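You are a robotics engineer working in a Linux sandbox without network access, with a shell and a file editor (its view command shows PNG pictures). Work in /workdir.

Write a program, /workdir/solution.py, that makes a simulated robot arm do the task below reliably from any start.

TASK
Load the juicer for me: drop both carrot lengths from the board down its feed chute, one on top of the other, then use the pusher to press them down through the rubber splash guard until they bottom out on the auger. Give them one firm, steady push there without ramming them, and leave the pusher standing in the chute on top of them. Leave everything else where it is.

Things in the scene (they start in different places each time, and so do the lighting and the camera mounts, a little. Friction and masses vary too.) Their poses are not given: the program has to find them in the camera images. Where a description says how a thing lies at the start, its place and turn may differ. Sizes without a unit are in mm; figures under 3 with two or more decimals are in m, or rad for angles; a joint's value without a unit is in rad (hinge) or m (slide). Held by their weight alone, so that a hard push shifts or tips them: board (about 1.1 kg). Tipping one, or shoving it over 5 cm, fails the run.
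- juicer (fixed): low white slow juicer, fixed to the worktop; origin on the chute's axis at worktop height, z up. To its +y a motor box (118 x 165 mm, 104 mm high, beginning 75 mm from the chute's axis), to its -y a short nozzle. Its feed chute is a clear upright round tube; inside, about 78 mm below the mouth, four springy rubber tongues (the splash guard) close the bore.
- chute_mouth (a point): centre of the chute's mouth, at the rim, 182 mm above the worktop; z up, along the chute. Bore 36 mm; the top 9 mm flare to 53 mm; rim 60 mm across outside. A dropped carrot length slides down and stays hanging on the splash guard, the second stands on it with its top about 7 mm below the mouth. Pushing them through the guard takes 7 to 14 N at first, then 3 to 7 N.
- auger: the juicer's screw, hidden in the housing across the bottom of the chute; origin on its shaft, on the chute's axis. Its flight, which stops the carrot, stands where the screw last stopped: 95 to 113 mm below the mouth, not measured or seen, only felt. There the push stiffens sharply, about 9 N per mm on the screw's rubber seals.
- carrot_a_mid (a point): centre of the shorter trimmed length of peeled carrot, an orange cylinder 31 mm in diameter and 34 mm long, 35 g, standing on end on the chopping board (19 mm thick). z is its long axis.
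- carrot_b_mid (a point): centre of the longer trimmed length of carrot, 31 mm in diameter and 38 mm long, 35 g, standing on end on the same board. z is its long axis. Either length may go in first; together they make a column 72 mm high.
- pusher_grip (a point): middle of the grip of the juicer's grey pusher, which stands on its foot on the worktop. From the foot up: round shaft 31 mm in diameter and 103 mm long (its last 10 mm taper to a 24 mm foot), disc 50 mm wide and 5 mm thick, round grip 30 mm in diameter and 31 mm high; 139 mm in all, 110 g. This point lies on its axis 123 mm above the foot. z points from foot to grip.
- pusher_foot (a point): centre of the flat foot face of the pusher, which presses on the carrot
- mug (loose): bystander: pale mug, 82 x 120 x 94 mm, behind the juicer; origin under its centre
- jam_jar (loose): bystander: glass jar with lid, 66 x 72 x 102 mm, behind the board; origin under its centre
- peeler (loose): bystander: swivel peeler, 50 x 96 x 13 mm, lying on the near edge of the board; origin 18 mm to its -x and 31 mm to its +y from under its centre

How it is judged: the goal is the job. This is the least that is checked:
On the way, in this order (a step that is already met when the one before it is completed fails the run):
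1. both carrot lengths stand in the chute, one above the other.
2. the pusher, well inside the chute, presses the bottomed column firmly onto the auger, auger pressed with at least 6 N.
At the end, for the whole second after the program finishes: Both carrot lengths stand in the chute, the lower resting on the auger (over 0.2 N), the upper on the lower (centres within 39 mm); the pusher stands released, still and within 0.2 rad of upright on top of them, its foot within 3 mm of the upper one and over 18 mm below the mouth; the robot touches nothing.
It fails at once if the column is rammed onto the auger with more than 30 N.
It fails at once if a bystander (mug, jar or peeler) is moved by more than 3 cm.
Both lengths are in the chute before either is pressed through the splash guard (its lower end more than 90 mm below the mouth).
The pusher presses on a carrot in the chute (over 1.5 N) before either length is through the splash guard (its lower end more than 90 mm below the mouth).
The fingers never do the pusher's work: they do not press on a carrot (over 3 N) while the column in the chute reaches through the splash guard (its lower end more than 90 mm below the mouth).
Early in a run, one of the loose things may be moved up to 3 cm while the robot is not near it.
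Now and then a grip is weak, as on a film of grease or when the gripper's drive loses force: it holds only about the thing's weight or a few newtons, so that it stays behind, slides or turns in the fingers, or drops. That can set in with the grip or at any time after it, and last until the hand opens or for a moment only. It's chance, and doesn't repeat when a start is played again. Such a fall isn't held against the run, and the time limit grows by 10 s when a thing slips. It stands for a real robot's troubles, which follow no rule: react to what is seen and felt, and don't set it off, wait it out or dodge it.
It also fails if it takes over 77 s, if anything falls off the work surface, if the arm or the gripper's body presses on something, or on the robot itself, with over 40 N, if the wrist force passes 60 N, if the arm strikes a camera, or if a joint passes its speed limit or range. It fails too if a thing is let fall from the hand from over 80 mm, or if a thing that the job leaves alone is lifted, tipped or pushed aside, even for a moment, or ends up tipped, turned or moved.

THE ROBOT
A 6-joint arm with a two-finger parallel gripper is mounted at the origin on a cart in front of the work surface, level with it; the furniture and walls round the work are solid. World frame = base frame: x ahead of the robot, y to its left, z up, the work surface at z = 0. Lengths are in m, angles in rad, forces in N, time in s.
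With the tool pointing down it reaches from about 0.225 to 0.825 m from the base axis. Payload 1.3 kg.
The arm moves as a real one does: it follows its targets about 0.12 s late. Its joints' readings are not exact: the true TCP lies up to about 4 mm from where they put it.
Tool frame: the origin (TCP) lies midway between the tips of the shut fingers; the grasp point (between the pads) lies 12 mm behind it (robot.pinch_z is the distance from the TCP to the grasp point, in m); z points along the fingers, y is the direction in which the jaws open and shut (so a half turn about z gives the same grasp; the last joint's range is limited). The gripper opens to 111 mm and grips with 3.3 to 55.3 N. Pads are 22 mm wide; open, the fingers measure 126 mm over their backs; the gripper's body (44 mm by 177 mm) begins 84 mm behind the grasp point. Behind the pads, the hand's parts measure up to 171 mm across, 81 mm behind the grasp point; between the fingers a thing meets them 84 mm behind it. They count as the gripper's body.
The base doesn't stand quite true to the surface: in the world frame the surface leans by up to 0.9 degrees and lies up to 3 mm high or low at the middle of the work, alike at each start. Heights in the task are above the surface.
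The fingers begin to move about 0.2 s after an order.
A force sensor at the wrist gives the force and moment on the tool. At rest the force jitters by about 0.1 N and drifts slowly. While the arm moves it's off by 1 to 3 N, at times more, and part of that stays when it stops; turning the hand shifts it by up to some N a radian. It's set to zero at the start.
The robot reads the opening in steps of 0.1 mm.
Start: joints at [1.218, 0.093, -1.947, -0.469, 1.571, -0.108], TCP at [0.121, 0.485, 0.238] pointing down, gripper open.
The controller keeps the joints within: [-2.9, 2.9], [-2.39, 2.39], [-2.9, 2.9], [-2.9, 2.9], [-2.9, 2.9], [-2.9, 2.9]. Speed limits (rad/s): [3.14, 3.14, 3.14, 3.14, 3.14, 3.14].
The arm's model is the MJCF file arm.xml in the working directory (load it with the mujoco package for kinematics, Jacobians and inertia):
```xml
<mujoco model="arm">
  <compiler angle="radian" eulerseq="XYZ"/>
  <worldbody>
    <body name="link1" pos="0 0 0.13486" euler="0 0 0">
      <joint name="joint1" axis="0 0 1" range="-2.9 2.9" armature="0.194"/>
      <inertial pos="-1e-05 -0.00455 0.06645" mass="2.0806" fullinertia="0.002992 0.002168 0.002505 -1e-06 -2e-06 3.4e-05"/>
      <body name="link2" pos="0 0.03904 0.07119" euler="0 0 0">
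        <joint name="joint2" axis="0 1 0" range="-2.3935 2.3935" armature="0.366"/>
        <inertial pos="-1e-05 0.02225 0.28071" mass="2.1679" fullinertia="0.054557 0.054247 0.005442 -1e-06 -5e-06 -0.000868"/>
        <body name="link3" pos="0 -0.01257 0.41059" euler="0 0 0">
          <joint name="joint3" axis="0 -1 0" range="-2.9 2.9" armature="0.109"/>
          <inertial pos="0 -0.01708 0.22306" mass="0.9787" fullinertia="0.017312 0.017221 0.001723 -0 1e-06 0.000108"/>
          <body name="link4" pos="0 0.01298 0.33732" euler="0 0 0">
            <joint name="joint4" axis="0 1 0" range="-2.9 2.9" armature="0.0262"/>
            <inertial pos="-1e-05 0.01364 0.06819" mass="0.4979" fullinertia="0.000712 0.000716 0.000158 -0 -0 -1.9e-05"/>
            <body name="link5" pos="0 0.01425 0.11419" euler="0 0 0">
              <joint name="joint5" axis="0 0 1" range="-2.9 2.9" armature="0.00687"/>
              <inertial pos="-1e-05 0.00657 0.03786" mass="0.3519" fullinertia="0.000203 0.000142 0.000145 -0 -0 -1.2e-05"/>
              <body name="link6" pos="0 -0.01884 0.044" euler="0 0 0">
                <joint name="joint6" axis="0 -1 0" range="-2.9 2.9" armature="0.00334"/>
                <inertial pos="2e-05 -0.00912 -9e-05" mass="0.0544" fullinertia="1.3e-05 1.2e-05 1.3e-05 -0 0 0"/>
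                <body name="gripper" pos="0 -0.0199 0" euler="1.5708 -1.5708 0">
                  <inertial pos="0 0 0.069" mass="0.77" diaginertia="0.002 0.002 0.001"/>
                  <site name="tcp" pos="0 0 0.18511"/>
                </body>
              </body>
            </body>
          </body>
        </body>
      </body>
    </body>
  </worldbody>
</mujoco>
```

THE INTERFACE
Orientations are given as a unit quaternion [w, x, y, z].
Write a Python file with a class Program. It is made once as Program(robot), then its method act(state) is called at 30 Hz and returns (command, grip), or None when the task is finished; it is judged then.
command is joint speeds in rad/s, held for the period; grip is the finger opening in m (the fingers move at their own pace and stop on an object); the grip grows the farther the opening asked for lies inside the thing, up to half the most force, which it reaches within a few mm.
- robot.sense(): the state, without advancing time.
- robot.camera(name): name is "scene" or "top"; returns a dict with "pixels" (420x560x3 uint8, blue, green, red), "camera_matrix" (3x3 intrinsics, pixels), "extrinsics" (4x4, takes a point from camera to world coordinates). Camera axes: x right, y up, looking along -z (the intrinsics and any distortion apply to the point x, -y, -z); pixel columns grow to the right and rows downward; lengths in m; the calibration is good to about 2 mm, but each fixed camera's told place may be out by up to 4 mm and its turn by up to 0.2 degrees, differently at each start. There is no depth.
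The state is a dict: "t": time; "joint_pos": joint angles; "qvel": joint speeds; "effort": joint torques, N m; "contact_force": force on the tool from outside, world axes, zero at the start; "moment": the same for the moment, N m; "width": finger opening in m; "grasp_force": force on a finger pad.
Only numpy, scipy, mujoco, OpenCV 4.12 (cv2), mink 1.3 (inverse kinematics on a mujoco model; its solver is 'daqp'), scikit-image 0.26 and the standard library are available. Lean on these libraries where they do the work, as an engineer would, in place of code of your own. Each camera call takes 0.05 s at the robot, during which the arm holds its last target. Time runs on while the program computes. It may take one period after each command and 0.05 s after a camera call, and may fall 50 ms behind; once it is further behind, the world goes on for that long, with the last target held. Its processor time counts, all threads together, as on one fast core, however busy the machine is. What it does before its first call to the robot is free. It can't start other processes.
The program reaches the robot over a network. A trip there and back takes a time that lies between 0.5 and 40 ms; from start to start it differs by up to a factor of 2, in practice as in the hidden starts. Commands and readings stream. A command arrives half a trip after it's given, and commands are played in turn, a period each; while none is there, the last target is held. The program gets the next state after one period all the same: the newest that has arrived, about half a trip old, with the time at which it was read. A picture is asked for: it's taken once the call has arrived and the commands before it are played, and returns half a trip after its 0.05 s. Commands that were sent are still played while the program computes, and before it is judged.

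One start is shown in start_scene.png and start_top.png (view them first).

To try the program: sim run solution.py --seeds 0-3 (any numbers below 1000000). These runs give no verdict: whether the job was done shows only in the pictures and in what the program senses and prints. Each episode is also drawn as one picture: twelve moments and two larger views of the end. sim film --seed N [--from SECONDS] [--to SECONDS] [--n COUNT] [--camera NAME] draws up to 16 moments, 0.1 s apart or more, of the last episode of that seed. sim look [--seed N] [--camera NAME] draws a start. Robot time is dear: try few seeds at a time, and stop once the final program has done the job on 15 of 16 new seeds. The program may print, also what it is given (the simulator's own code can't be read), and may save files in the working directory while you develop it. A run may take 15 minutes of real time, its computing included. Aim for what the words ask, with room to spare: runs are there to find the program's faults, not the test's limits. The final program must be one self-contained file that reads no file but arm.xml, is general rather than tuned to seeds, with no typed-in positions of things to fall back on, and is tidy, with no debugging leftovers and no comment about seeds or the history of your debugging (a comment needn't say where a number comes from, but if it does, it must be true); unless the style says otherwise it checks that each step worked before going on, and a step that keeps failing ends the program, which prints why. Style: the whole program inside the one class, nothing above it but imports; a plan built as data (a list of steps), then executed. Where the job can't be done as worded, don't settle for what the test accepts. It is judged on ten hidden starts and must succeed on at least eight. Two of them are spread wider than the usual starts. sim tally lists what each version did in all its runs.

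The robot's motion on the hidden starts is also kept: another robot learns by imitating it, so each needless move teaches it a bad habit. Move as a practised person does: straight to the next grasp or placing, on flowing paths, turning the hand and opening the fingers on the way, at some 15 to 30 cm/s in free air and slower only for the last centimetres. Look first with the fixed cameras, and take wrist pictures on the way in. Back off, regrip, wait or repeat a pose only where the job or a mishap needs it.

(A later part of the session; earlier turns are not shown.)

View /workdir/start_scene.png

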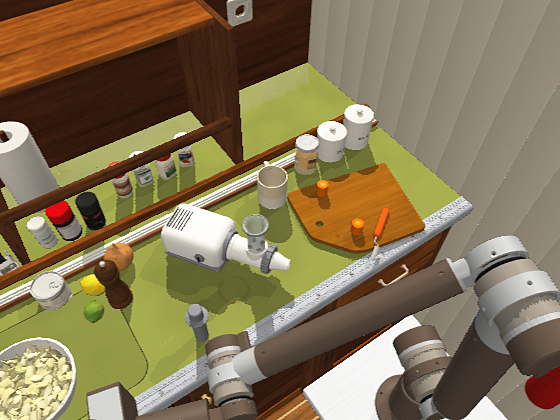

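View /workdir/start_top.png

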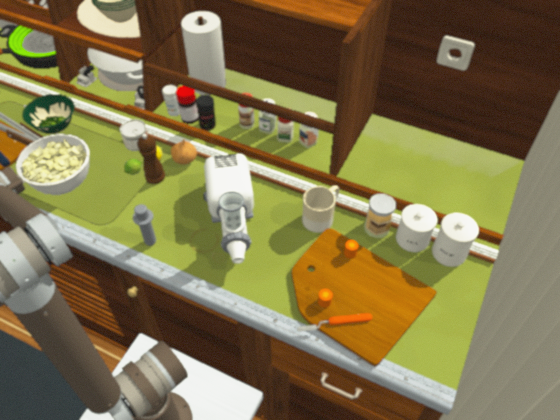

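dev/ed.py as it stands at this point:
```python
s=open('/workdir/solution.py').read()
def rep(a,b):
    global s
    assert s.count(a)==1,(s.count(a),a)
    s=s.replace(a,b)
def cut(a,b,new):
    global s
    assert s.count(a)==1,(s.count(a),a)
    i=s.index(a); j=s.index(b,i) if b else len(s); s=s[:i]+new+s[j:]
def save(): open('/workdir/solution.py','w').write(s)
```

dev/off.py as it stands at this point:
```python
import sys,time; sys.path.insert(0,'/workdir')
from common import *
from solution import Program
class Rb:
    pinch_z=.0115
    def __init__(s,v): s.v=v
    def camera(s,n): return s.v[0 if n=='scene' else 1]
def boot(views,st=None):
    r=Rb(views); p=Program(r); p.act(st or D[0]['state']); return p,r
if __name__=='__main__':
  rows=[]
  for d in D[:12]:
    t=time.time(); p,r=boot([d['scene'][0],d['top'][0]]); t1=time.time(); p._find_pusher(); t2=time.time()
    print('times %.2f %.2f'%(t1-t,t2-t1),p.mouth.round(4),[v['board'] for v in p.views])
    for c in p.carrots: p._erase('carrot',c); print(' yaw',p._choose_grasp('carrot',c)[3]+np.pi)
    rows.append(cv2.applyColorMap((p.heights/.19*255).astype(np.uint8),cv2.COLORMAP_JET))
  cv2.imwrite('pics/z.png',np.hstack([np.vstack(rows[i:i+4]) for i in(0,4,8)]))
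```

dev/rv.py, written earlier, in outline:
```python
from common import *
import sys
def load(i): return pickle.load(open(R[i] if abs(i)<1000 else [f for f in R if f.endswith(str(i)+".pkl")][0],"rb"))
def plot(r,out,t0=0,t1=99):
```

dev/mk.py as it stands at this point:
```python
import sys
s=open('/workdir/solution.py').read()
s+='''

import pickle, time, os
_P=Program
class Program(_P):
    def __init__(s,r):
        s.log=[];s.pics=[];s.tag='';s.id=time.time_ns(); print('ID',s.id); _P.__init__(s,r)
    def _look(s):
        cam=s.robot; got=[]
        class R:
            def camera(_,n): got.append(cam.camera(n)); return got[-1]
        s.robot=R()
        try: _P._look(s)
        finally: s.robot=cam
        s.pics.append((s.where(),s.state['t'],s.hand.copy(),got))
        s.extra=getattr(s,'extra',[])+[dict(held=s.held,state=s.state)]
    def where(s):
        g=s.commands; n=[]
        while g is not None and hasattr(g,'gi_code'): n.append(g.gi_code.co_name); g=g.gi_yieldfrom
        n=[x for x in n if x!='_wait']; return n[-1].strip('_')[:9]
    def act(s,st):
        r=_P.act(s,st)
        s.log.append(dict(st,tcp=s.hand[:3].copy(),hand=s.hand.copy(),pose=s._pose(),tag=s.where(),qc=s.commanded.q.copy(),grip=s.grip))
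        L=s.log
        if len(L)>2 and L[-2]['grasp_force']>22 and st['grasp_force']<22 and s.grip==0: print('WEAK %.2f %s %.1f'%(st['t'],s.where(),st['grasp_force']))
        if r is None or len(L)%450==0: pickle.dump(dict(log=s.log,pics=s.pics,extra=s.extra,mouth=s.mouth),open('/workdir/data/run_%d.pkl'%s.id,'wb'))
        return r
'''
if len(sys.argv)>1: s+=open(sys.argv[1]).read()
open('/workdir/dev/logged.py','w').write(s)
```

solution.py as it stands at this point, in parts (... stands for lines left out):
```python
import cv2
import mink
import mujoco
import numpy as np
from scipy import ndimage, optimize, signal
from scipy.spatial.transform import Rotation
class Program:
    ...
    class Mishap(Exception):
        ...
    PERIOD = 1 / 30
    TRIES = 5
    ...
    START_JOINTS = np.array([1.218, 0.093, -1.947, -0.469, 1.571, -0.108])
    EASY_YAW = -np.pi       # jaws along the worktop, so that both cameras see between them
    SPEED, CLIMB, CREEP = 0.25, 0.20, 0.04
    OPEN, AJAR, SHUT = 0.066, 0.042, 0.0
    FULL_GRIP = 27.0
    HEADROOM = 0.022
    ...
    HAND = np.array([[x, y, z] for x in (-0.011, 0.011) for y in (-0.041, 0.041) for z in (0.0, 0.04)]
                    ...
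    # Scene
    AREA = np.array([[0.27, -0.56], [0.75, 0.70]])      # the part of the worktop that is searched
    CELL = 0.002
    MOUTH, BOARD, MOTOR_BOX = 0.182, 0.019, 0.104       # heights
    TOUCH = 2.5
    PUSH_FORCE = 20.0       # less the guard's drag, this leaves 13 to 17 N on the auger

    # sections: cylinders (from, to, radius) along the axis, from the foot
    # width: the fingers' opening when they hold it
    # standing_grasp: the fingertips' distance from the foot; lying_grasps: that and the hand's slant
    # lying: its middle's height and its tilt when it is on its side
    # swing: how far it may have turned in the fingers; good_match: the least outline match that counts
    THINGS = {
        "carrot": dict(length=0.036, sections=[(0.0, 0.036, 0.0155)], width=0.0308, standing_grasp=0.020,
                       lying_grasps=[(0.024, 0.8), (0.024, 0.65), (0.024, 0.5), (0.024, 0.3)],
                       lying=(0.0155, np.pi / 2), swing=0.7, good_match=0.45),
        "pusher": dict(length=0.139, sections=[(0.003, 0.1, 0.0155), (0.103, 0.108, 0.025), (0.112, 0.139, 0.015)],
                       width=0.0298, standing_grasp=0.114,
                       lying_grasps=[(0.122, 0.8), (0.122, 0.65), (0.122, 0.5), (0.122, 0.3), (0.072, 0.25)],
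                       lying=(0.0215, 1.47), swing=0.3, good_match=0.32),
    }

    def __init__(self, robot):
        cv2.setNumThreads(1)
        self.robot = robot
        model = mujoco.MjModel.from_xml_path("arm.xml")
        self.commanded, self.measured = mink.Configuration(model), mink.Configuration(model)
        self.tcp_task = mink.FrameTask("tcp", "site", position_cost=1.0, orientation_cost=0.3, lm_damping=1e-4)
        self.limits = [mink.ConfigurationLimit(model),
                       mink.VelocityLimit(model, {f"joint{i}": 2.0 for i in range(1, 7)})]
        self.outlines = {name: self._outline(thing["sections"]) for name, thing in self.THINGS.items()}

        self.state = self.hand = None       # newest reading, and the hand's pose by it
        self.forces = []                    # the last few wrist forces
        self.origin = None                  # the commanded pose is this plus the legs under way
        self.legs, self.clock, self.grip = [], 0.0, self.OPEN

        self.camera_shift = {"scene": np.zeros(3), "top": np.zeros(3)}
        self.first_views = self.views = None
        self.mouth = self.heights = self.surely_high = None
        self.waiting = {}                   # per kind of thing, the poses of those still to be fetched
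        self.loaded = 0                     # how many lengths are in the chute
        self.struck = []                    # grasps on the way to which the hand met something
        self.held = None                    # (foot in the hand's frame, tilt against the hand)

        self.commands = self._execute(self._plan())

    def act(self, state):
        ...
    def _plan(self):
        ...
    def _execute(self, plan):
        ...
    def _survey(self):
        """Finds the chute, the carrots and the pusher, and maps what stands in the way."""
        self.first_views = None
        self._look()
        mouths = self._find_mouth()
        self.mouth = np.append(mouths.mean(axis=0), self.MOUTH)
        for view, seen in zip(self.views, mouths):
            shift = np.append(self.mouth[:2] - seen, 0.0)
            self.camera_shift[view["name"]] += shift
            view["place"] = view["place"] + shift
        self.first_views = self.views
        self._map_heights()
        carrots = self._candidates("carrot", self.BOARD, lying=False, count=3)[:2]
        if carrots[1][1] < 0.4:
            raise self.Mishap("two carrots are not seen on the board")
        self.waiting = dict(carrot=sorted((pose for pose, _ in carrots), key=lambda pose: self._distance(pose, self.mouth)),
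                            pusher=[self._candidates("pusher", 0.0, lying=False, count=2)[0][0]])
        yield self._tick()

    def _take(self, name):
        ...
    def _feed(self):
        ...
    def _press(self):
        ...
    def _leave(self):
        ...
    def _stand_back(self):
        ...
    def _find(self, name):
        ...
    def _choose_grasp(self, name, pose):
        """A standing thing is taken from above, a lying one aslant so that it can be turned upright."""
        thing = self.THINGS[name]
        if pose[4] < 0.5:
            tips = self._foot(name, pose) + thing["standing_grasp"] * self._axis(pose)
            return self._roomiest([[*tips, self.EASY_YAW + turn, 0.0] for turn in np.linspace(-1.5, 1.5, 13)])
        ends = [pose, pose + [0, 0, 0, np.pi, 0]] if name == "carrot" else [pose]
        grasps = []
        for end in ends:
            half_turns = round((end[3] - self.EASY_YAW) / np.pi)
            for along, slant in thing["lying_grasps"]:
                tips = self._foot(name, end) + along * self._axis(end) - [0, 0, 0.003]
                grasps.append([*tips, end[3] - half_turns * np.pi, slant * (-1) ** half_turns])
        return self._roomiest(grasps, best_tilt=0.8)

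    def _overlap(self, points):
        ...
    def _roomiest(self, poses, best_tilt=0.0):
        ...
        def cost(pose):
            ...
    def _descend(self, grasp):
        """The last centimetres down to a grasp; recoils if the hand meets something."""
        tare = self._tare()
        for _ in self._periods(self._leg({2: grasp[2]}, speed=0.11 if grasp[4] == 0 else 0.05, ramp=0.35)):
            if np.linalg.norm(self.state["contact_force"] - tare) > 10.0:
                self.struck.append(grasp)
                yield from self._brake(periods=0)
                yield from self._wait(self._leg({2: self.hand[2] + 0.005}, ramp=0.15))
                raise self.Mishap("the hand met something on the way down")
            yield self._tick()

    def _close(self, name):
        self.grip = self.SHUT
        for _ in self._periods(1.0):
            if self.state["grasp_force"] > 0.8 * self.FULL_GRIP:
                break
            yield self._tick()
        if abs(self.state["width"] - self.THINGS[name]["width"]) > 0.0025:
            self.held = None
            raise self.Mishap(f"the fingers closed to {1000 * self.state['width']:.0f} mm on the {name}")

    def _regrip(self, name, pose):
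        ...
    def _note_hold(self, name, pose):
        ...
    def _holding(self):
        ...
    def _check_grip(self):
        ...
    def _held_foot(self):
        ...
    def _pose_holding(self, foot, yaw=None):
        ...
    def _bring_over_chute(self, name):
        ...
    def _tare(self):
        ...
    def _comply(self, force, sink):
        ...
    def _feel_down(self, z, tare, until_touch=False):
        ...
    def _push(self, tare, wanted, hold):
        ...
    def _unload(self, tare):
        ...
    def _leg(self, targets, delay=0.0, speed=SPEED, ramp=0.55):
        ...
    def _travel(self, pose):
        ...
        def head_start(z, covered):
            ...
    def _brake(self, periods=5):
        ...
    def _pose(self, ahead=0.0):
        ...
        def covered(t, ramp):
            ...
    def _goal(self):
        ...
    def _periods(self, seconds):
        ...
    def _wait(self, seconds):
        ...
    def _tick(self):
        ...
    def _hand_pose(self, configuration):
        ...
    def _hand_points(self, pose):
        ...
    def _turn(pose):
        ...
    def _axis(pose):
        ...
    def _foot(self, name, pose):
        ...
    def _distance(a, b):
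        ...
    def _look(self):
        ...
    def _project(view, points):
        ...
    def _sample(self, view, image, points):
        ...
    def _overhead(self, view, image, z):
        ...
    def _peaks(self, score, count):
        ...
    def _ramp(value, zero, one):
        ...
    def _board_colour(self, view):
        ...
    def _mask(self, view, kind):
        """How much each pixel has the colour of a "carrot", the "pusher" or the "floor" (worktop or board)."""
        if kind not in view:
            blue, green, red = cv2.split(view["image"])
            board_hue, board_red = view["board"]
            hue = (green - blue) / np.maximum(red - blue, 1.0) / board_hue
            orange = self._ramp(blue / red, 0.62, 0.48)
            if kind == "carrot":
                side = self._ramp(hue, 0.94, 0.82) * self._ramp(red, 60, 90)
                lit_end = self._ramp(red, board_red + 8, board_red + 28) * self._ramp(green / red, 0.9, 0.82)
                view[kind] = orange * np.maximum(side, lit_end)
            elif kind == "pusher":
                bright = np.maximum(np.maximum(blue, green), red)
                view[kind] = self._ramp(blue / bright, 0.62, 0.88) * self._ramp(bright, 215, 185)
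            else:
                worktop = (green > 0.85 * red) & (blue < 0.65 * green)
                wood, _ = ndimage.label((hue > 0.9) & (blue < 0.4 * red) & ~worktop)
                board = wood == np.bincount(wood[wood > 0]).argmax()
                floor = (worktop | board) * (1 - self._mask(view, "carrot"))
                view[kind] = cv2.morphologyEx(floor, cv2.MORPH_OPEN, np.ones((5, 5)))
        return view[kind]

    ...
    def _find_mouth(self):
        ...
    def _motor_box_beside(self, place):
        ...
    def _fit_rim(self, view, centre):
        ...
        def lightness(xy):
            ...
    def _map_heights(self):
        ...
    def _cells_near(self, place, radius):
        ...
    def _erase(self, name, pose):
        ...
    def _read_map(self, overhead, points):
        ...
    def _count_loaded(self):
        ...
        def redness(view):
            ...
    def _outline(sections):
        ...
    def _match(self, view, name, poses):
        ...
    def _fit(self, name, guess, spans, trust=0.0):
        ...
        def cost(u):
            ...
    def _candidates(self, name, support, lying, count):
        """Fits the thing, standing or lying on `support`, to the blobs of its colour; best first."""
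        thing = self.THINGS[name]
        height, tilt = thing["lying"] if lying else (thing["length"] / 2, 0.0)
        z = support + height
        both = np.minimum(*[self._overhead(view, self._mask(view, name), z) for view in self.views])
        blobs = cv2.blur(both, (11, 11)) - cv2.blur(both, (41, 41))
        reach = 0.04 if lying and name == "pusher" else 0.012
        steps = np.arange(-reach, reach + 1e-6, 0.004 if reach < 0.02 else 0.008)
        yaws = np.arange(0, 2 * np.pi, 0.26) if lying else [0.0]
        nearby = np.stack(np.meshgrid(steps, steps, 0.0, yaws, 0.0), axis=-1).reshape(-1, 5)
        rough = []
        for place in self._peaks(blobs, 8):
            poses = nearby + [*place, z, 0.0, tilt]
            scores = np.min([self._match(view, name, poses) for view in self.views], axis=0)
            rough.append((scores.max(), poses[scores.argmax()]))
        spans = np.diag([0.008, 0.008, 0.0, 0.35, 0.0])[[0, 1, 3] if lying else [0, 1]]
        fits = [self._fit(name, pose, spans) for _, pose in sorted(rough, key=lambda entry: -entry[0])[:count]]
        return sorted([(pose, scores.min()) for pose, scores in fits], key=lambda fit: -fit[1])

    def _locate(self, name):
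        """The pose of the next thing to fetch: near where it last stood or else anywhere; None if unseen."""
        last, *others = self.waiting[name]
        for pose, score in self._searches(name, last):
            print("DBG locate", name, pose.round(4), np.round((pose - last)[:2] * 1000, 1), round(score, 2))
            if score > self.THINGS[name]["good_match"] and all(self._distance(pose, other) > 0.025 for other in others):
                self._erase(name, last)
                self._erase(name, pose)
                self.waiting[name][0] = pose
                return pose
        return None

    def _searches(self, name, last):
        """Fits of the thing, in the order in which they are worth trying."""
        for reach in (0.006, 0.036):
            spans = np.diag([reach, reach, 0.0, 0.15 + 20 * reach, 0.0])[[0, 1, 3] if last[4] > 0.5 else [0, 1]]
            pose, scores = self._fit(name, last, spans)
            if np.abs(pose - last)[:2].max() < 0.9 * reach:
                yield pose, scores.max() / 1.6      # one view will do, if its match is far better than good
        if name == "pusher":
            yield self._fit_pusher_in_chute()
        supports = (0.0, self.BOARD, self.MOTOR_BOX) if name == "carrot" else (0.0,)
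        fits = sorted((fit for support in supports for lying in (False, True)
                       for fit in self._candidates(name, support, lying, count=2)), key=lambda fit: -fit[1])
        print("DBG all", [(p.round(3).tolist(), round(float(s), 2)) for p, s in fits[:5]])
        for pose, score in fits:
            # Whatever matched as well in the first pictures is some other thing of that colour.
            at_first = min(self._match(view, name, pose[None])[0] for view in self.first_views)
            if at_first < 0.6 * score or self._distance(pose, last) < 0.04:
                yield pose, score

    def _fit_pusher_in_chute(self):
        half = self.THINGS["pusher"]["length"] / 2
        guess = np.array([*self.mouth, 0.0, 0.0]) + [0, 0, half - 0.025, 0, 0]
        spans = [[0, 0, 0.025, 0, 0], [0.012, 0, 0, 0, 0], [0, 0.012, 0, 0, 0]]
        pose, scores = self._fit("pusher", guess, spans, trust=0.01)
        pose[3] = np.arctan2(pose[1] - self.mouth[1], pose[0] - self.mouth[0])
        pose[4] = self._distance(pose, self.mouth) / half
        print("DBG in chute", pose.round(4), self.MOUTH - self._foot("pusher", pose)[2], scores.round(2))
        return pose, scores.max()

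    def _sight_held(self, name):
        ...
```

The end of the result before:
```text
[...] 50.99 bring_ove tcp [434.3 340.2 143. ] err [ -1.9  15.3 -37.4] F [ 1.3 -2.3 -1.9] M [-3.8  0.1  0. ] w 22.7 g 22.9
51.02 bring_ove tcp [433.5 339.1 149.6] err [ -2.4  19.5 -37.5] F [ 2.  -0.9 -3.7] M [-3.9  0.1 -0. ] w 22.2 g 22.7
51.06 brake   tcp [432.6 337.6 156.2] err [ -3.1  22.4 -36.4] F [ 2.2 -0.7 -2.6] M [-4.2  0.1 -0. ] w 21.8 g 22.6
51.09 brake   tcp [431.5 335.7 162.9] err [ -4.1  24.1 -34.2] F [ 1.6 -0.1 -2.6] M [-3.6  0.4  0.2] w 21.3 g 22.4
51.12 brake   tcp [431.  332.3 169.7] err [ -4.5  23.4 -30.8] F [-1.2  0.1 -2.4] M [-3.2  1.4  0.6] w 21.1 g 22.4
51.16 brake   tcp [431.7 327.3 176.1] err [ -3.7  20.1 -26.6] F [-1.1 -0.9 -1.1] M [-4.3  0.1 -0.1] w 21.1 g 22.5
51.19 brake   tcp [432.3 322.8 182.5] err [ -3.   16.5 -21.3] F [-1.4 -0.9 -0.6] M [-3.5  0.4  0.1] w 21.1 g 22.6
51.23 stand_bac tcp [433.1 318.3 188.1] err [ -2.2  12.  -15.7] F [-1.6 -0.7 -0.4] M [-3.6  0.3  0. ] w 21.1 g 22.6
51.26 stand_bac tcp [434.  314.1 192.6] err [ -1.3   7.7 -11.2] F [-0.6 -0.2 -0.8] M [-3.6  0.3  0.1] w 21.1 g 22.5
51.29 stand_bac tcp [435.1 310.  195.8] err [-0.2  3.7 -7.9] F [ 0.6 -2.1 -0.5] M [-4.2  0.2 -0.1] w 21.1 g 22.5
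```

```bash
cd /workdir/dev; python - <<'E'
from ed import rep,cut,save
cut("    # sections: cylinders","    def __init__",'''    # sections: cylinders (from, to, radius) along the axis, from the foot
    # width: the fingers' opening when they hold it; swing: how far it may turn in them
    # standing_grasp: the fingertips' distance from the foot
    # lying_grasps: choices of that distance and the hand's slant; bite: how far the tips go past the axis
    # lying: its middle's height and its tilt when it is on its side
    # sure_match, good_match: the outline match that counts in one view, and as the mean of both
    THINGS = {
        "carrot": dict(length=0.036, sections=[(0.0, 0.036, 0.0155)],
                       width=0.0308, swing=0.7, standing_grasp=0.020,
                       lying_grasps=[(0.025, 0.8), (0.025, 0.65), (0.025, 0.5), (0.025, 0.3)], bite=0.004,
                       lying=(0.0155, np.pi / 2), sure_match=0.66, good_match=0.5),
        "pusher": dict(length=0.139, sections=[(0.003, 0.1, 0.0155), (0.103, 0.108, 0.025), (0.112, 0.139, 0.015)],
                       width=0.03, swing=0.3, standing_grasp=0.114,
                       lying_grasps=[(0.122, 0.8), (0.122, 0.65), (0.122, 0.5), (0.122, 0.3), (0.072, 0.25)], bite=0.009,
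                       lying=(0.0215, 1.47), sure_match=0.42, good_match=0.38),
    }

''')
rep("- [0, 0, 0.003]",'- [0, 0, thing["bite"]]')
rep("> 0.8 * self.FULL_GRIP","> 0.95 * self.FULL_GRIP")
rep('["width"]) > 0.0025','["width"]) > 0.0016')
rep("else 0.05, ramp=0.35)):","else 0.05, ramp=0.35) - 0.12):")
rep("lit_end = self._ramp(red, board_red + 8, board_red + 28) *","lit_red = min(board_red + 28, 243.0)\n                lit_end = self._ramp(red, lit_red - 18, lit_red) *")
rep("return sorted([(pose, scores.min()) for pose","return sorted([(pose, scores.mean()) for pose")
rep("carrots[1][1] < 0.4:","carrots[1][1] < 0.42:")
cut("    def _locate(","    def _fit_pusher_in_chute(",'''    def _locate(self, name):
        """The pose of the next thing to fetch, or None if it is not seen."""
        last, *others = self.waiting[name]
        for pose in self._sightings(name, last):
            if all(self._distance(pose, other) > 0.025 for other in others):
                self._erase(name, last)
                self._erase(name, pose)
                self.waiting[name][0] = pose
                return pose
        return None

    def _sightings(self, name, last):
        """Poses in which the thing is seen: first near where it last was, then anywhere."""
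        thing = self.THINGS[name]
        for reach in (0.006, 0.04):
            spans = np.diag([reach, reach, 0.0, 0.15 + 20 * reach, 0.0])[[0, 1, 3] if last[4] > 0.5 else [0, 1]]
            pose, scores = self._fit(name, last, spans)
            print("DBG track", name, pose.round(4), np.round((pose - last)[:2] * 1000, 1), scores.round(2))
            if scores.max() > thing["sure_match"] and np.abs(pose - last)[:2].max() < 0.9 * reach:
                yield pose
        if name == "pusher":
            pose, score = self._fit_pusher_in_chute()
            if score > 0.3:
                yield pose
        supports = (0.0, self.BOARD, self.MOTOR_BOX) if name == "carrot" else (0.0,)
        fits = [fit for support in supports for lying in (False, True) for fit in self._candidates(name, support, lying, 2)]
        print("DBG all", [(p.round(3).tolist(), round(float(s), 2)) for p, s in sorted(fits, key=lambda fit: -fit[1])[:5]])
        for pose, score in sorted(fits, key=lambda fit: -fit[1]):
            # Whatever matched as well in the first pictures is some other thing of that colour.
            at_first = np.mean([self._match(view, name, pose[None])[0] for view in self.first_views])
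            if score > thing["good_match"] and (at_first < 0.7 * score or self._distance(pose, last) < 0.04):
                yield pose

''')
save()
E
cat > st.py <<'E'
from off import *
from rv import R
import io,contextlib
starts=[[d['scene'][0],d['top'][0]] for d in D]
for f in R[-8:]:
    v=pickle.load(open(f,'rb'))['pics'][0][3]
    if not any(np.allclose(v[0]['extrinsics'],s[0]['extrinsics']) for s in starts): starts.append(v)
def var(v,g): return [dict(c,pixels=np.clip(c['pixels']*np.array(g),0,255 if i==0 else 247).astype(np.uint8)) for i,c in enumerate(v)]
G=[(1,1,1),(.7,.7,.7),(1.15,1.15,1.15),(1.1,1,.9),(.88,1,1.1)]
for v in starts:
    out=[];ref=None
    for g in G:
        b=io.StringIO()
        with contextlib.redirect_stdout(b):
            p,r=boot(var(v,g))
            if not p.waiting: out.append('FAIL'); continue
            c=p._candidates('carrot',.019,False,3); u=p._candidates('pusher',0,False,2)
        q=sorted([float(l.split()[-1]) for l in b.getvalue().splitlines() if 'mouth' in l])[::-1]
        X=np.array([p.mouth[:2],*[x[:2] for x in p.waiting['carrot']],p.waiting['pusher'][0][:2]])
        if ref is None: ref=X
        out.append('m%.2f/%.2f c%.2f/%.2f p%.2f d%.0f'%(q[0],q[1],c[1][1],c[2][1],u[0][1],np.abs(X-ref).max()*1e3))
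    print(' | '.join(out))
E
cd ..; python dev/st.py
```

```text
m0.83/0.04 c0.88/0.32 p0.65 d0 | m0.80/0.03 c0.86/0.33 p0.64 d0 | m0.72/0.04 c0.68/0.38 p0.63 d0 | m0.83/0.04 c0.89/0.29 p0.66 d0 | m0.46/0.01 c0.84/0.37 p0.39 d1
m0.76/0.04 c0.88/0.33 p0.68 d0 | m0.73/0.04 c0.89/0.33 p0.68 d0 | m0.67/0.04 c0.86/0.30 p0.67 d0 | m0.75/0.04 c0.89/0.34 p0.70 d0 | m0.47/0.02 c0.88/0.33 p0.44 d1
m0.44/0.04 c0.85/0.31 p0.62 d0 | m0.42/0.04 c0.86/0.34 p0.62 d0 | m0.39/0.03 c0.83/0.35 p0.59 d0 | m0.44/0.04 c0.86/0.31 p0.63 d0 | m0.15/0.01 c0.85/0.32 p0.37 d2
m0.25/0.01 c0.89/0.36 p0.66 d0 | m0.24/0.01 c0.81/0.36 p0.69 d0 | m0.23/0.01 c0.87/0.33 p0.49 d4 | m0.24/0.01 c0.89/0.37 p0.51 d4 | m0.17/0.00 c0.88/0.36 p0.46 d0
m0.43/0.03 c0.83/0.34 p0.63 d0 | m0.42/0.03 c0.71/0.34 p0.63 d0 | m0.38/0.03 c0.63/0.33 p0.60 d1 | m0.43/0.04 c0.83/0.35 p0.66 d0 | m0.43/0.01 c0.81/0.33 p0.40 d1
m0.34/0.04 c0.79/0.29 p0.61 d0 | m0.34/0.04 c0.48/0.28 p0.62 d1 | FAIL | m0.24/0.05 c0.71/0.29 p0.60 d2 | m0.29/0.01 c0.58/0.31 p0.33 d2
m0.35/0.02 c0.83/0.34 p0.63 d0 | m0.34/0.02 c0.78/0.78 p0.65 d0 | m0.34/0.01 c0.76/0.30 p0.59 d0 | m0.35/0.02 c0.83/0.35 p0.65 d0 | m0.33/0.01 c0.81/0.26 p0.42 d2
m0.60/0.02 c0.73/0.33 p0.63 d0 | m0.58/0.02 c0.64/0.33 p0.62 d0 | m0.55/0.02 c0.72/0.26 p0.58 d3 | m0.59/0.03 c0.70/0.33 p0.67 d0 | m0.59/0.01 c0.68/0.33 p0.39 d2
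m0.55/0.03 c0.85/0.28 p0.60 d0 | m0.53/0.02 c0.73/0.28 p0.65 d2 | FAIL | m0.55/0.03 c0.82/0.28 p0.56 d2 | m0.21/0.01 c0.62/0.35 p0.26 d3
m0.17/0.03 c0.86/0.35 p0.63 d0 | m0.17/0.03 c0.68/0.35 p0.64 d1 | m0.17/0.02 c0.78/0.35 p0.58 d0 | m0.17/0.04 c0.84/0.36 p0.61 d0 | m0.10/0.01 c0.85/0.35 p0.38 d1
m0.31/0.02 c0.89/0.35 p0.65 d0 | m0.30/0.02 c0.89/0.34 p0.65 d0 | m0.26/0.01 c0.88/0.36 p0.62 d0 | m0.31/0.02 c0.89/0.35 p0.69 d0 | m0.15/0.01 c0.88/0.36 p0.25 d2
m0.81/0.03 c0.84/0.37 p0.69 d0 | m0.78/0.03 c0.86/0.36 p0.69 d0 | m0.76/0.03 c0.83/0.37 p0.69 d0 | m0.80/0.04 c0.85/0.38 p0.70 d0 | m0.11/0.01 c0.84/0.36 p0.56 d0
m0.66/0.02 c0.86/0.34 p0.64 d0 | m0.64/0.02 c0.65/0.33 p0.64 d1 | m0.65/0.02 c0.83/0.34 p0.61 d0 | m0.65/0.03 c0.84/0.34 p0.65 d0 | m0.67/0.01 c0.85/0.34 p0.51 d0
m0.55/0.02 c0.85/0.35 p0.68 d0 | m0.53/0.02 c0.83/0.34 p0.68 d0 | m0.53/0.02 c0.84/0.35 p0.67 d0 | m0.55/0.02 c0.87/0.35 p0.69 d0 | m0.34/0.01 c0.84/0.34 p0.46 d0
```

```bash
cd /workdir/dev; python - <<'E'
from ed import rep,cut,save
cut("                side = self._ramp(hue","                view[kind] = orange",'''                side = self._ramp(hue, 0.94, 0.82) * self._ramp(red / board_red, 0.27, 0.42)
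                lit_red = np.clip(245.0, board_red + 16, board_red + 28)
                lit_end = self._ramp(red, board_red + 8, lit_red) * self._ramp(green / red, 0.9, 0.82)
''')
rep("blue / bright, 0.62, 0.88","blue / bright, 0.6, 0.83")
cut("        carrots = self._candidates(","        yield self._tick()\n\n    def _take",'''        (first, _), *rest = self._candidates("carrot", self.BOARD, lying=False, count=4)
        others = [pose for pose, score in rest if score > 0.42 and self._distance(pose, first) > 0.025]
        if not others:
            raise self.Mishap("two carrots are not seen on the board")
        self.waiting = dict(carrot=sorted([first, others[0]], key=lambda pose: self._distance(pose, self.mouth)),
                            pusher=[self._candidates("pusher", 0.0, lying=False, count=2)[0][0]])
''')
save()
E
cd ..; python dev/st.py | sed 's/m[0-9./]* //g'; python dev/mk.py; sim run dev/logged.py --seeds 14-21 | grep -vE "DBG (mouth)|drawn" | cut -c1-170
```

```text
c0.88/0.32 p0.66 d0 | c0.87/0.33 p0.66 d0 | c0.83/0.37 p0.64 d0 | c0.89/0.33 p0.67 d0 | c0.86/0.36 p0.49 d1
c0.88/0.33 p0.70 d0 | c0.88/0.33 p0.70 d0 | c0.87/0.30 p0.69 d0 | c0.89/0.34 p0.71 d0 | c0.88/0.33 p0.55 d1
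c0.84/0.19 p0.63 d0 | c0.86/0.35 p0.63 d0 | c0.84/0.35 p0.60 d0 | c0.86/0.19 p0.64 d0 | c0.85/0.31 p0.47 d2
c0.89/0.33 p0.67 d0 | c0.90/0.36 p0.70 d0 | c0.88/0.32 p0.48 d4 | c0.89/0.36 p0.50 d4 | c0.88/0.32 p0.56 d0
c0.84/0.34 p0.65 d0 | c0.78/0.34 p0.65 d0 | c0.74/0.32 p0.62 d1 | c0.83/0.35 p0.67 d0 | c0.85/0.34 p0.50 d1
c0.78/0.29 p0.62 d0 | c0.70/0.28 p0.64 d0 | c0.54/0.28 p0.55 d2 | c0.75/0.29 p0.61 d2 | c0.78/0.29 p0.42 d1
c0.83/0.24 p0.66 d0 | c0.80/0.23 p0.67 d0 | c0.82/0.29 p0.61 d0 | c0.83/0.23 p0.66 d0 | c0.81/0.26 p0.52 d1
c0.73/0.33 p0.66 d0 | c0.73/0.33 p0.66 d0 | c0.73/0.33 p0.60 d3 | c0.70/0.33 p0.69 d0 | c0.68/0.33 p0.50 d2
c0.85/0.28 p0.65 d0 | c0.77/0.28 p0.68 d1 | c0.57/0.22 p0.55 d1 | c0.82/0.28 p0.56 d4 | c0.83/0.38 p0.34 d1
c0.85/0.35 p0.64 d0 | c0.86/0.35 p0.65 d1 | c0.83/0.35 p0.58 d0 | c0.85/0.36 p0.62 d1 | c0.84/0.35 p0.47 d0
c0.89/0.34 p0.68 d0 | c0.89/0.35 p0.68 d0 | c0.88/0.36 p0.64 d0 | c0.89/0.36 p0.69 d0 | c0.88/0.36 p0.34 d0
c0.84/0.37 p0.70 d0 | c0.85/0.37 p0.70 d1 | c0.83/0.37 p0.70 d0 | c0.85/0.38 p0.69 d0 | c0.84/0.36 p0.65 d0
c0.86/0.34 p0.65 d0 | c0.88/0.34 p0.65 d0 | c0.84/0.35 p0.62 d0 | c0.86/0.35 p0.65 d0 | c0.84/0.34 p0.59 d0
c0.85/0.21 p0.70 d0 | c0.87/0.35 p0.70 d0 | c0.83/0.35 p0.68 d0 | c0.86/0.35 p0.69 d0 | c0.83/0.34 p0.56 d0
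seed 14: ran (29.4 s, 0.15 s of it while the program computed)
  peaks (forces smoothed over 0.04 s; joint_speed as a share of its limit): {'wrist_N': 18.55, 'joint_speed': 0.27}
  printed:
    ID 1799223617441953821
    DBG track carrot [ 0.3978 -0.1773  0.037   0.      0.    ] [0. 0.] [0.94 0.93]
    DBG track carrot [ 0.3978 -0.1771  0.037   0.      0.    ] [0.  0.2] [0.93 0.82]
    DBG held carrot [-1.5  7.4  1.2  0.   0. ] [0.63 0.79] [ -1.3   6.9   1.2   0.  178.6] [0.65 0.82]
    DBG count [0.135 0.144] 0.153
    DBG track carrot [ 0.4927 -0.2669  0.037   0.      0.    ] [0.4 0. ] [0.82 0.91]
    DBG held carrot [-4.6  5.6  1.5  0.   0. ] [0.72 0.82] [-4.2  5.5  1.1  0.  78.5] [0.73 0.85]
    DBG count [0.132 0.144] 0.956
    DBG track pusher [0.4545 0.2606 0.0695 0.     0.    ] [ 6.  -1.5] [0.38 0.03]
    DBG track pusher [0.4698 0.2567 0.0695 0.     0.    ] [21.3 -5.3] [0.71 0.33]
    DBG held pusher [-0.3  4.2 -0.6  0.   0. ] [0.38 0.37] [-0.5  3.6 -0.2  0.  26.7] [0.38 0.38]
    DBG in chute [ 0.5032 -0.0209  0.2172 -2.5806  0.0407] 0.03424472409974352 [0.4  0.19]
    Done: the carrots are on the auger and the pusher stands on them.
seed 15: ran (29.95 s, 0.26 s of it while the program computed)
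  peaks (forces smoothed over 0.04 s; joint_speed as a share of its limit): {'wrist_N': 19.16, 'joint_speed': 0.23}
  printed:
    ID 1799223618358146852
    DBG track carrot [ 0.4981 -0.1762  0.037   0.      0.    ] [0. 0.] [0.89 0.73]
    DBG track carrot [ 0.4972 -0.1758  0.037   0.      0.    ] [-0.9  0.3] [0.85 0.71]
    DBG held carrot [ 2.6  0.1 -1.7  0.   0. ] [0.58 0.36] [ 3.1 -0.2 -4.4  0.  98.1] [0.66 0.38]
    DBG count [0.163 0.136] 0.134
    DBG track carrot [ 0.5049 -0.2496  0.037   0.      0.    ] [3.3 1.4] [-0.    0.76]
    DBG held carrot [-3.  -0.8 -0.4  0.   0. ] [0.81 0.43] [ -6.8   1.4   4.8   0.  -11.8] [0.82 0.47]
    DBG count [0.158 0.126] 0.88
    DBG track pusher [0.3926 0.3088 0.0695 0.     0.    ] [5.9 6. ] [0.1  0.11]
    DBG track pusher [0.4064 0.3185 0.0695 0.     0.    ] [19.7 15.7] [0.64 0.3 ]
    DBG held pusher [-0.2  1.4 -0.2  0.   0. ] [0.42 0.51] [-0.6  1.6  1.3  0.  28.2] [0.43 0.53]
    DBG in chute [ 0.4561  0.0683  0.2202 -0.5046  0.0172] 0.031293670227737325 [0.34 0.4 ]
    Done: the carrots are on the auger and the pusher stands on them.
seed 16: ran (32.99 s, 0.3 s of it while the program computed)
  peaks (forces smoothed over 0.04 s; joint_speed as a share of its limit): {'wrist_N': 19.91, 'joint_speed': 0.22}
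  printed:
    ID 1799223618129554339
    DBG track carrot [ 0.5386 -0.1747  0.037   0.      0.    ] [0. 0.] [0.88 0.86]
    DBG track carrot [ 0.5386 -0.1747  0.037   0.      0.    ] [-0.  0.] [0.84 0.85]
    DBG held carrot [-2.   1.2  0.1  0.   0. ] [0.75 0.52] [-2.9  1.4  1.   0.  53.4] [0.76 0.52]
    DBG count [0.185 0.167] 0.142
    DBG track carrot [ 0.4551 -0.2365  0.037   0.      0.    ] [-0.  -0.1] [0.83 0.7 ]
    WEAK 12.53 brake 15.5
    13.8 s, feed the second carrot: the grip went weak; gripped again
    DBG held carrot [-1.2  0.7  2.1  0.   0. ] [0.75 0.53] [-1.8  0.9  3.2  0.  -9.3] [0.75 0.54]
    DBG count [0.176 0.164] 0.906
    DBG track pusher [0.4758 0.3017 0.0695 0.     0.    ] [-1.5 -6. ] [0.12 0.21]
    DBG track pusher [0.4697 0.2907 0.0695 0.     0.    ] [ -7.5 -17. ] [0.67 0.36]
    WEAK 20.85 brake 18.5
    22.1 s, press: the grip went weak; gripped again
    DBG held pusher [ 2.5  1.7 -1.4  0.   0. ] [0.44 0.6 ] [ 2.5  1.9 -2.3  0.  16.5] [0.46 0.61]
    DBG in chute [ 0.4836  0.0276  0.2214 -1.37    0.0049] 0.030107743475278503 [0.3  0.43]
    Done: the carrots are on the auger and the pusher stands on them.
seed 17: ran (29.97 s, 0.23 s of it while the program computed)
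  peaks (forces smoothed over 0.04 s; joint_speed as a share of its limit): {'wrist_N': 18.55, 'joint_speed': 0.26}
  printed:
    ID 1799223618321561061
    DBG track carrot [ 0.513  -0.2383  0.037   0.      0.    ] [-0.1 -0. ] [0.87 0.88]
    DBG track carrot [ 0.5133 -0.2382  0.037   0.      0.    ] [0.3 0.1] [0.82 0.86]
    DBG held carrot [-3.8  2.6  1.2  0.   0. ] [0.64 0.76] [ -2.8   1.5  -0.    0.  124.4] [0.64 0.79]
    DBG count [0.169 0.144] 0.235
    DBG track carrot [ 0.4653 -0.2918  0.037   0.      0.    ] [2.4 1.6] [-0.03  0.79]
    DBG held carrot [-5.7  2.3  2.6  0.   0. ] [0.72 0.82] [-5.9  2.2  3.6  0.  -5.5] [0.72 0.82]
    DBG count [0.155 0.139] 0.856
    DBG track pusher [0.455  0.2232 0.0695 0.     0.    ] [ 6. -6.] [0.11 0.19]
    DBG track pusher [0.4505 0.2121 0.0695 0.     0.    ] [  1.5 -17.1] [0.67 0.37]
    DBG held pusher [0.9 0.8 0.3 0.  0. ] [0.51 0.55] [-0.5  1.   1.2  0.  56.5] [0.49 0.6 ]
    DBG in chute [ 0.4306 -0.0221  0.224   1.4391  0.0646] 0.027376345455716905 [0.51 0.44]
    Done: the carrots are on the auger and the pusher stands on them.
seed 18: ran (33.17 s, 0.11 s of it while the program computed)
  peaks (forces smoothed over 0.04 s; joint_speed as a share of its limit): {'wrist_N': 18.99, 'joint_speed': 0.48}
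  printed:
    ID 1799223781637949345
    DBG track carrot [ 0.4897 -0.1388  0.037   0.      0.    ] [0. 0.] [0.87 0.89]
    DBG track carrot [ 0.4889 -0.1392  0.037   0.      0.    ] [-0.8 -0.4] [0.71 0.73]
    DBG held carrot [-1.4  1.1 -0.9  0.   0. ] [0.63 0.66] [ -2.5   0.9  -1.    0.  140.9] [0.69 0.68]
    DBG count [0.133 0.158] 0.138
    DBG track carrot [ 0.5256 -0.3206  0.037   0.      0.    ] [1.2 0.9] [0.32 0.93]
    DBG held carrot [-4.4  1.2  1.4  0.   0. ] [0.73 0.68] [-5.3  1.9  4.3  0.  33. ] [0.72 0.71]
    DBG count [0.127 0.16 ] 0.863
    DBG track pusher [0.4616 0.2684 0.0695 0.     0.    ] [-6.  6.] [-0.07  0.09]
    DBG track pusher [0.4715 0.292  0.0695 0.     0.    ] [ 3.9 29.6] [0.69 0.29]
    WEAK 19.71 brake 11.6
    21.0 s, press: the grip went weak; gripped again
    WEAK 21.18 brake 15.5
    22.5 s, press: the grip went weak; gripped again
    DBG held pusher [-0.1  1.4 -1.   0.   0. ] [0.5  0.59] [-0.5  1.3 -3.   0.  41.9] [0.51 0.6 ]
    DBG in chute [ 0.5088 -0.0258  0.2118  2.3806  0.0322] 0.03967625928350138 [0.45 0.44]
    Done: the carrots are on the auger and the pusher stands on them.
seed 19: ran (31.88 s, 0.22 s of it while the program computed)
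  peaks (forces smoothed over 0.04 s; joint_speed as a share of its limit): {'wrist_N': 19.37, 'joint_speed': 0.21}
  printed:
    ID 1799223787406585750
    DBG track carrot [ 0.5325 -0.1062  0.037   0.      0.    ] [0. 0.] [0.93 0.87]
    DBG track carrot [ 0.5323 -0.1062  0.037   0.      0.    ] [-0.1  0. ] [0.81 0.69]
    WEAK 5.56 brake 11.6
    6.8 s, feed the first carrot: the grip went weak; gripped again
    DBG held carrot [-2.2  3.7 -0.3  0.   0. ] [0.78 0.21] [-2.   3.7  0.   0.  13.1] [0.78 0.21]
    DBG count [0.144 0.134] 0.212
    DBG track carrot [ 0.5165 -0.2265  0.037   0.      0.    ] [ 0.  -0.1] [0.88 0.91]
    DBG held carrot [-2.3  4.1  0.1  0.   0. ] [0.68 0.18] [ 1.000e-01  2.400e+00 -4.700e+00  0.000e+00  1.075e+02] [0.75 0.17]
    DBG count [0.133 0.126] 0.838
    DBG track pusher [0.4023 0.24   0.0695 0.     0.    ] [ 4.  -4.8] [-0.06  0.33]
    DBG track pusher [0.4182 0.2569 0.0695 0.     0.    ] [19.8 12.1] [0.51 0.46]
    DBG held pusher [-1.4  3.2 -0.1  0.   0. ] [0.52 0.52] [-1.2  3.1 -1.2  0.  -5. ] [0.52 0.52]
    DBG in chute [ 0.4225  0.1561  0.2131 -0.9502  0.0322] 0.03836741398295007 [0.4  0.41]
    Done: the carrots are on the auger and the pusher stands on them.
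seed 20: ran (28.97 s, 0.16 s of it while the program computed)
  peaks (forces smoothed over 0.04 s; joint_speed as a share of its limit): {'wrist_N': 19.07, 'joint_speed': 0.28}
  printed:
    ID 1799223834883130299
    DBG track carrot [ 0.407 -0.246  0.037  0.     0.   ] [0.2 0. ] [0.91 0.78]
    DBG track carrot [ 0.4065 -0.2463  0.037   0.      0.    ] [-0.5 -0.3] [0.89 0.7 ]
    DBG held carrot [-2.4 -2.   2.2  0.   0. ] [0.71 0.66] [-2.6 -2.1  3.7  0.  -0.4] [0.71 0.67]
    DBG count [0.183 0.133] 0.157
    DBG track carrot [ 0.4782 -0.307   0.037   0.      0.    ] [ 0.5 -1.4] [0.  0.8]
    WEAK 13.88 bring_ove 18.4
    DBG held carrot [-3.2 -1.7  1.5  0.   0. ] [0.74 0.66] [-3.1 -1.6  1.6  0.   0. ] [0.73 0.67]
    DBG count [0.18  0.136] 0.956
    DBG track pusher [0.4181 0.1099 0.0695 0.     0.    ] [-3.9  3.7] [-0.01  0.05]
    DBG track pusher [0.4207 0.0826 0.0695 0.     0.    ] [ -1.3 -23.5] [0.48 0.38]
    DBG held pusher [-0.2 -1.5  1.3  0.   0. ] [0.54 0.58] [-1.1 -1.8 -0.9  0.  30.4] [0.57 0.57]
    DBG in chute [ 0.4274 -0.0128  0.2148 -0.0266  0.0093] 0.0366757670600622 [0.55 0.48]
    Done: the carrots are on the auger and the pusher stands on them.
seed 21: ran (31.02 s, 0.25 s of it while the program computed)
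  peaks (forces smoothed over 0.04 s; joint_speed as a share of its limit): {'wrist_N': 19.11, 'joint_speed': 0.27}
  printed:
    ID 1799223841627414044
    DBG track carrot [ 0.4125 -0.204   0.037   0.      0.    ] [0.1 0.1] [0.92 0.87]
    DBG track carrot [ 0.4112 -0.2033  0.037   0.      0.    ] [-1.2  0.7] [0.85 0.64]
    DBG held carrot [ 1.7  3.5 -1.   0.   0. ] [0.82 0.44] [ 0.7  3.3  0.2  0.  99.2] [0.81 0.47]
    DBG count [0.202 0.176] -0.002
    DBG track carrot [ 0.5859 -0.3496  0.037   0.      0.    ] [ 0.7 -0.3] [0.39 0.94]
    DBG held carrot [-1.5  1.1 -0.7  0.   0. ] [0.88 0.53] [-5.3  3.4  4.6  0.  50. ] [0.88 0.56]
    DBG count [0.196 0.15 ] 0.928
    DBG track pusher [0.4515 0.0989 0.0695 0.     0.    ] [-5.9 -6. ] [ 0.18 -0.18]
    DBG track pusher [0.4741 0.0794 0.0695 0.     0.    ] [ 16.6 -25.4] [0.54 0.64]
    DBG held pusher [1.6 3.1 0.1 0.  0. ] [0.31 0.5 ] [-2.1  1.6  5.5  0.  44.9] [0.32 0.52]
    DBG in chute [0.5094 0.0193 0.2246 2.9463 0.046 ] 0.02685323932200151 [0.23 0.41]
    Done: the carrots are on the auger and the pusher stands on them.
8 run
```

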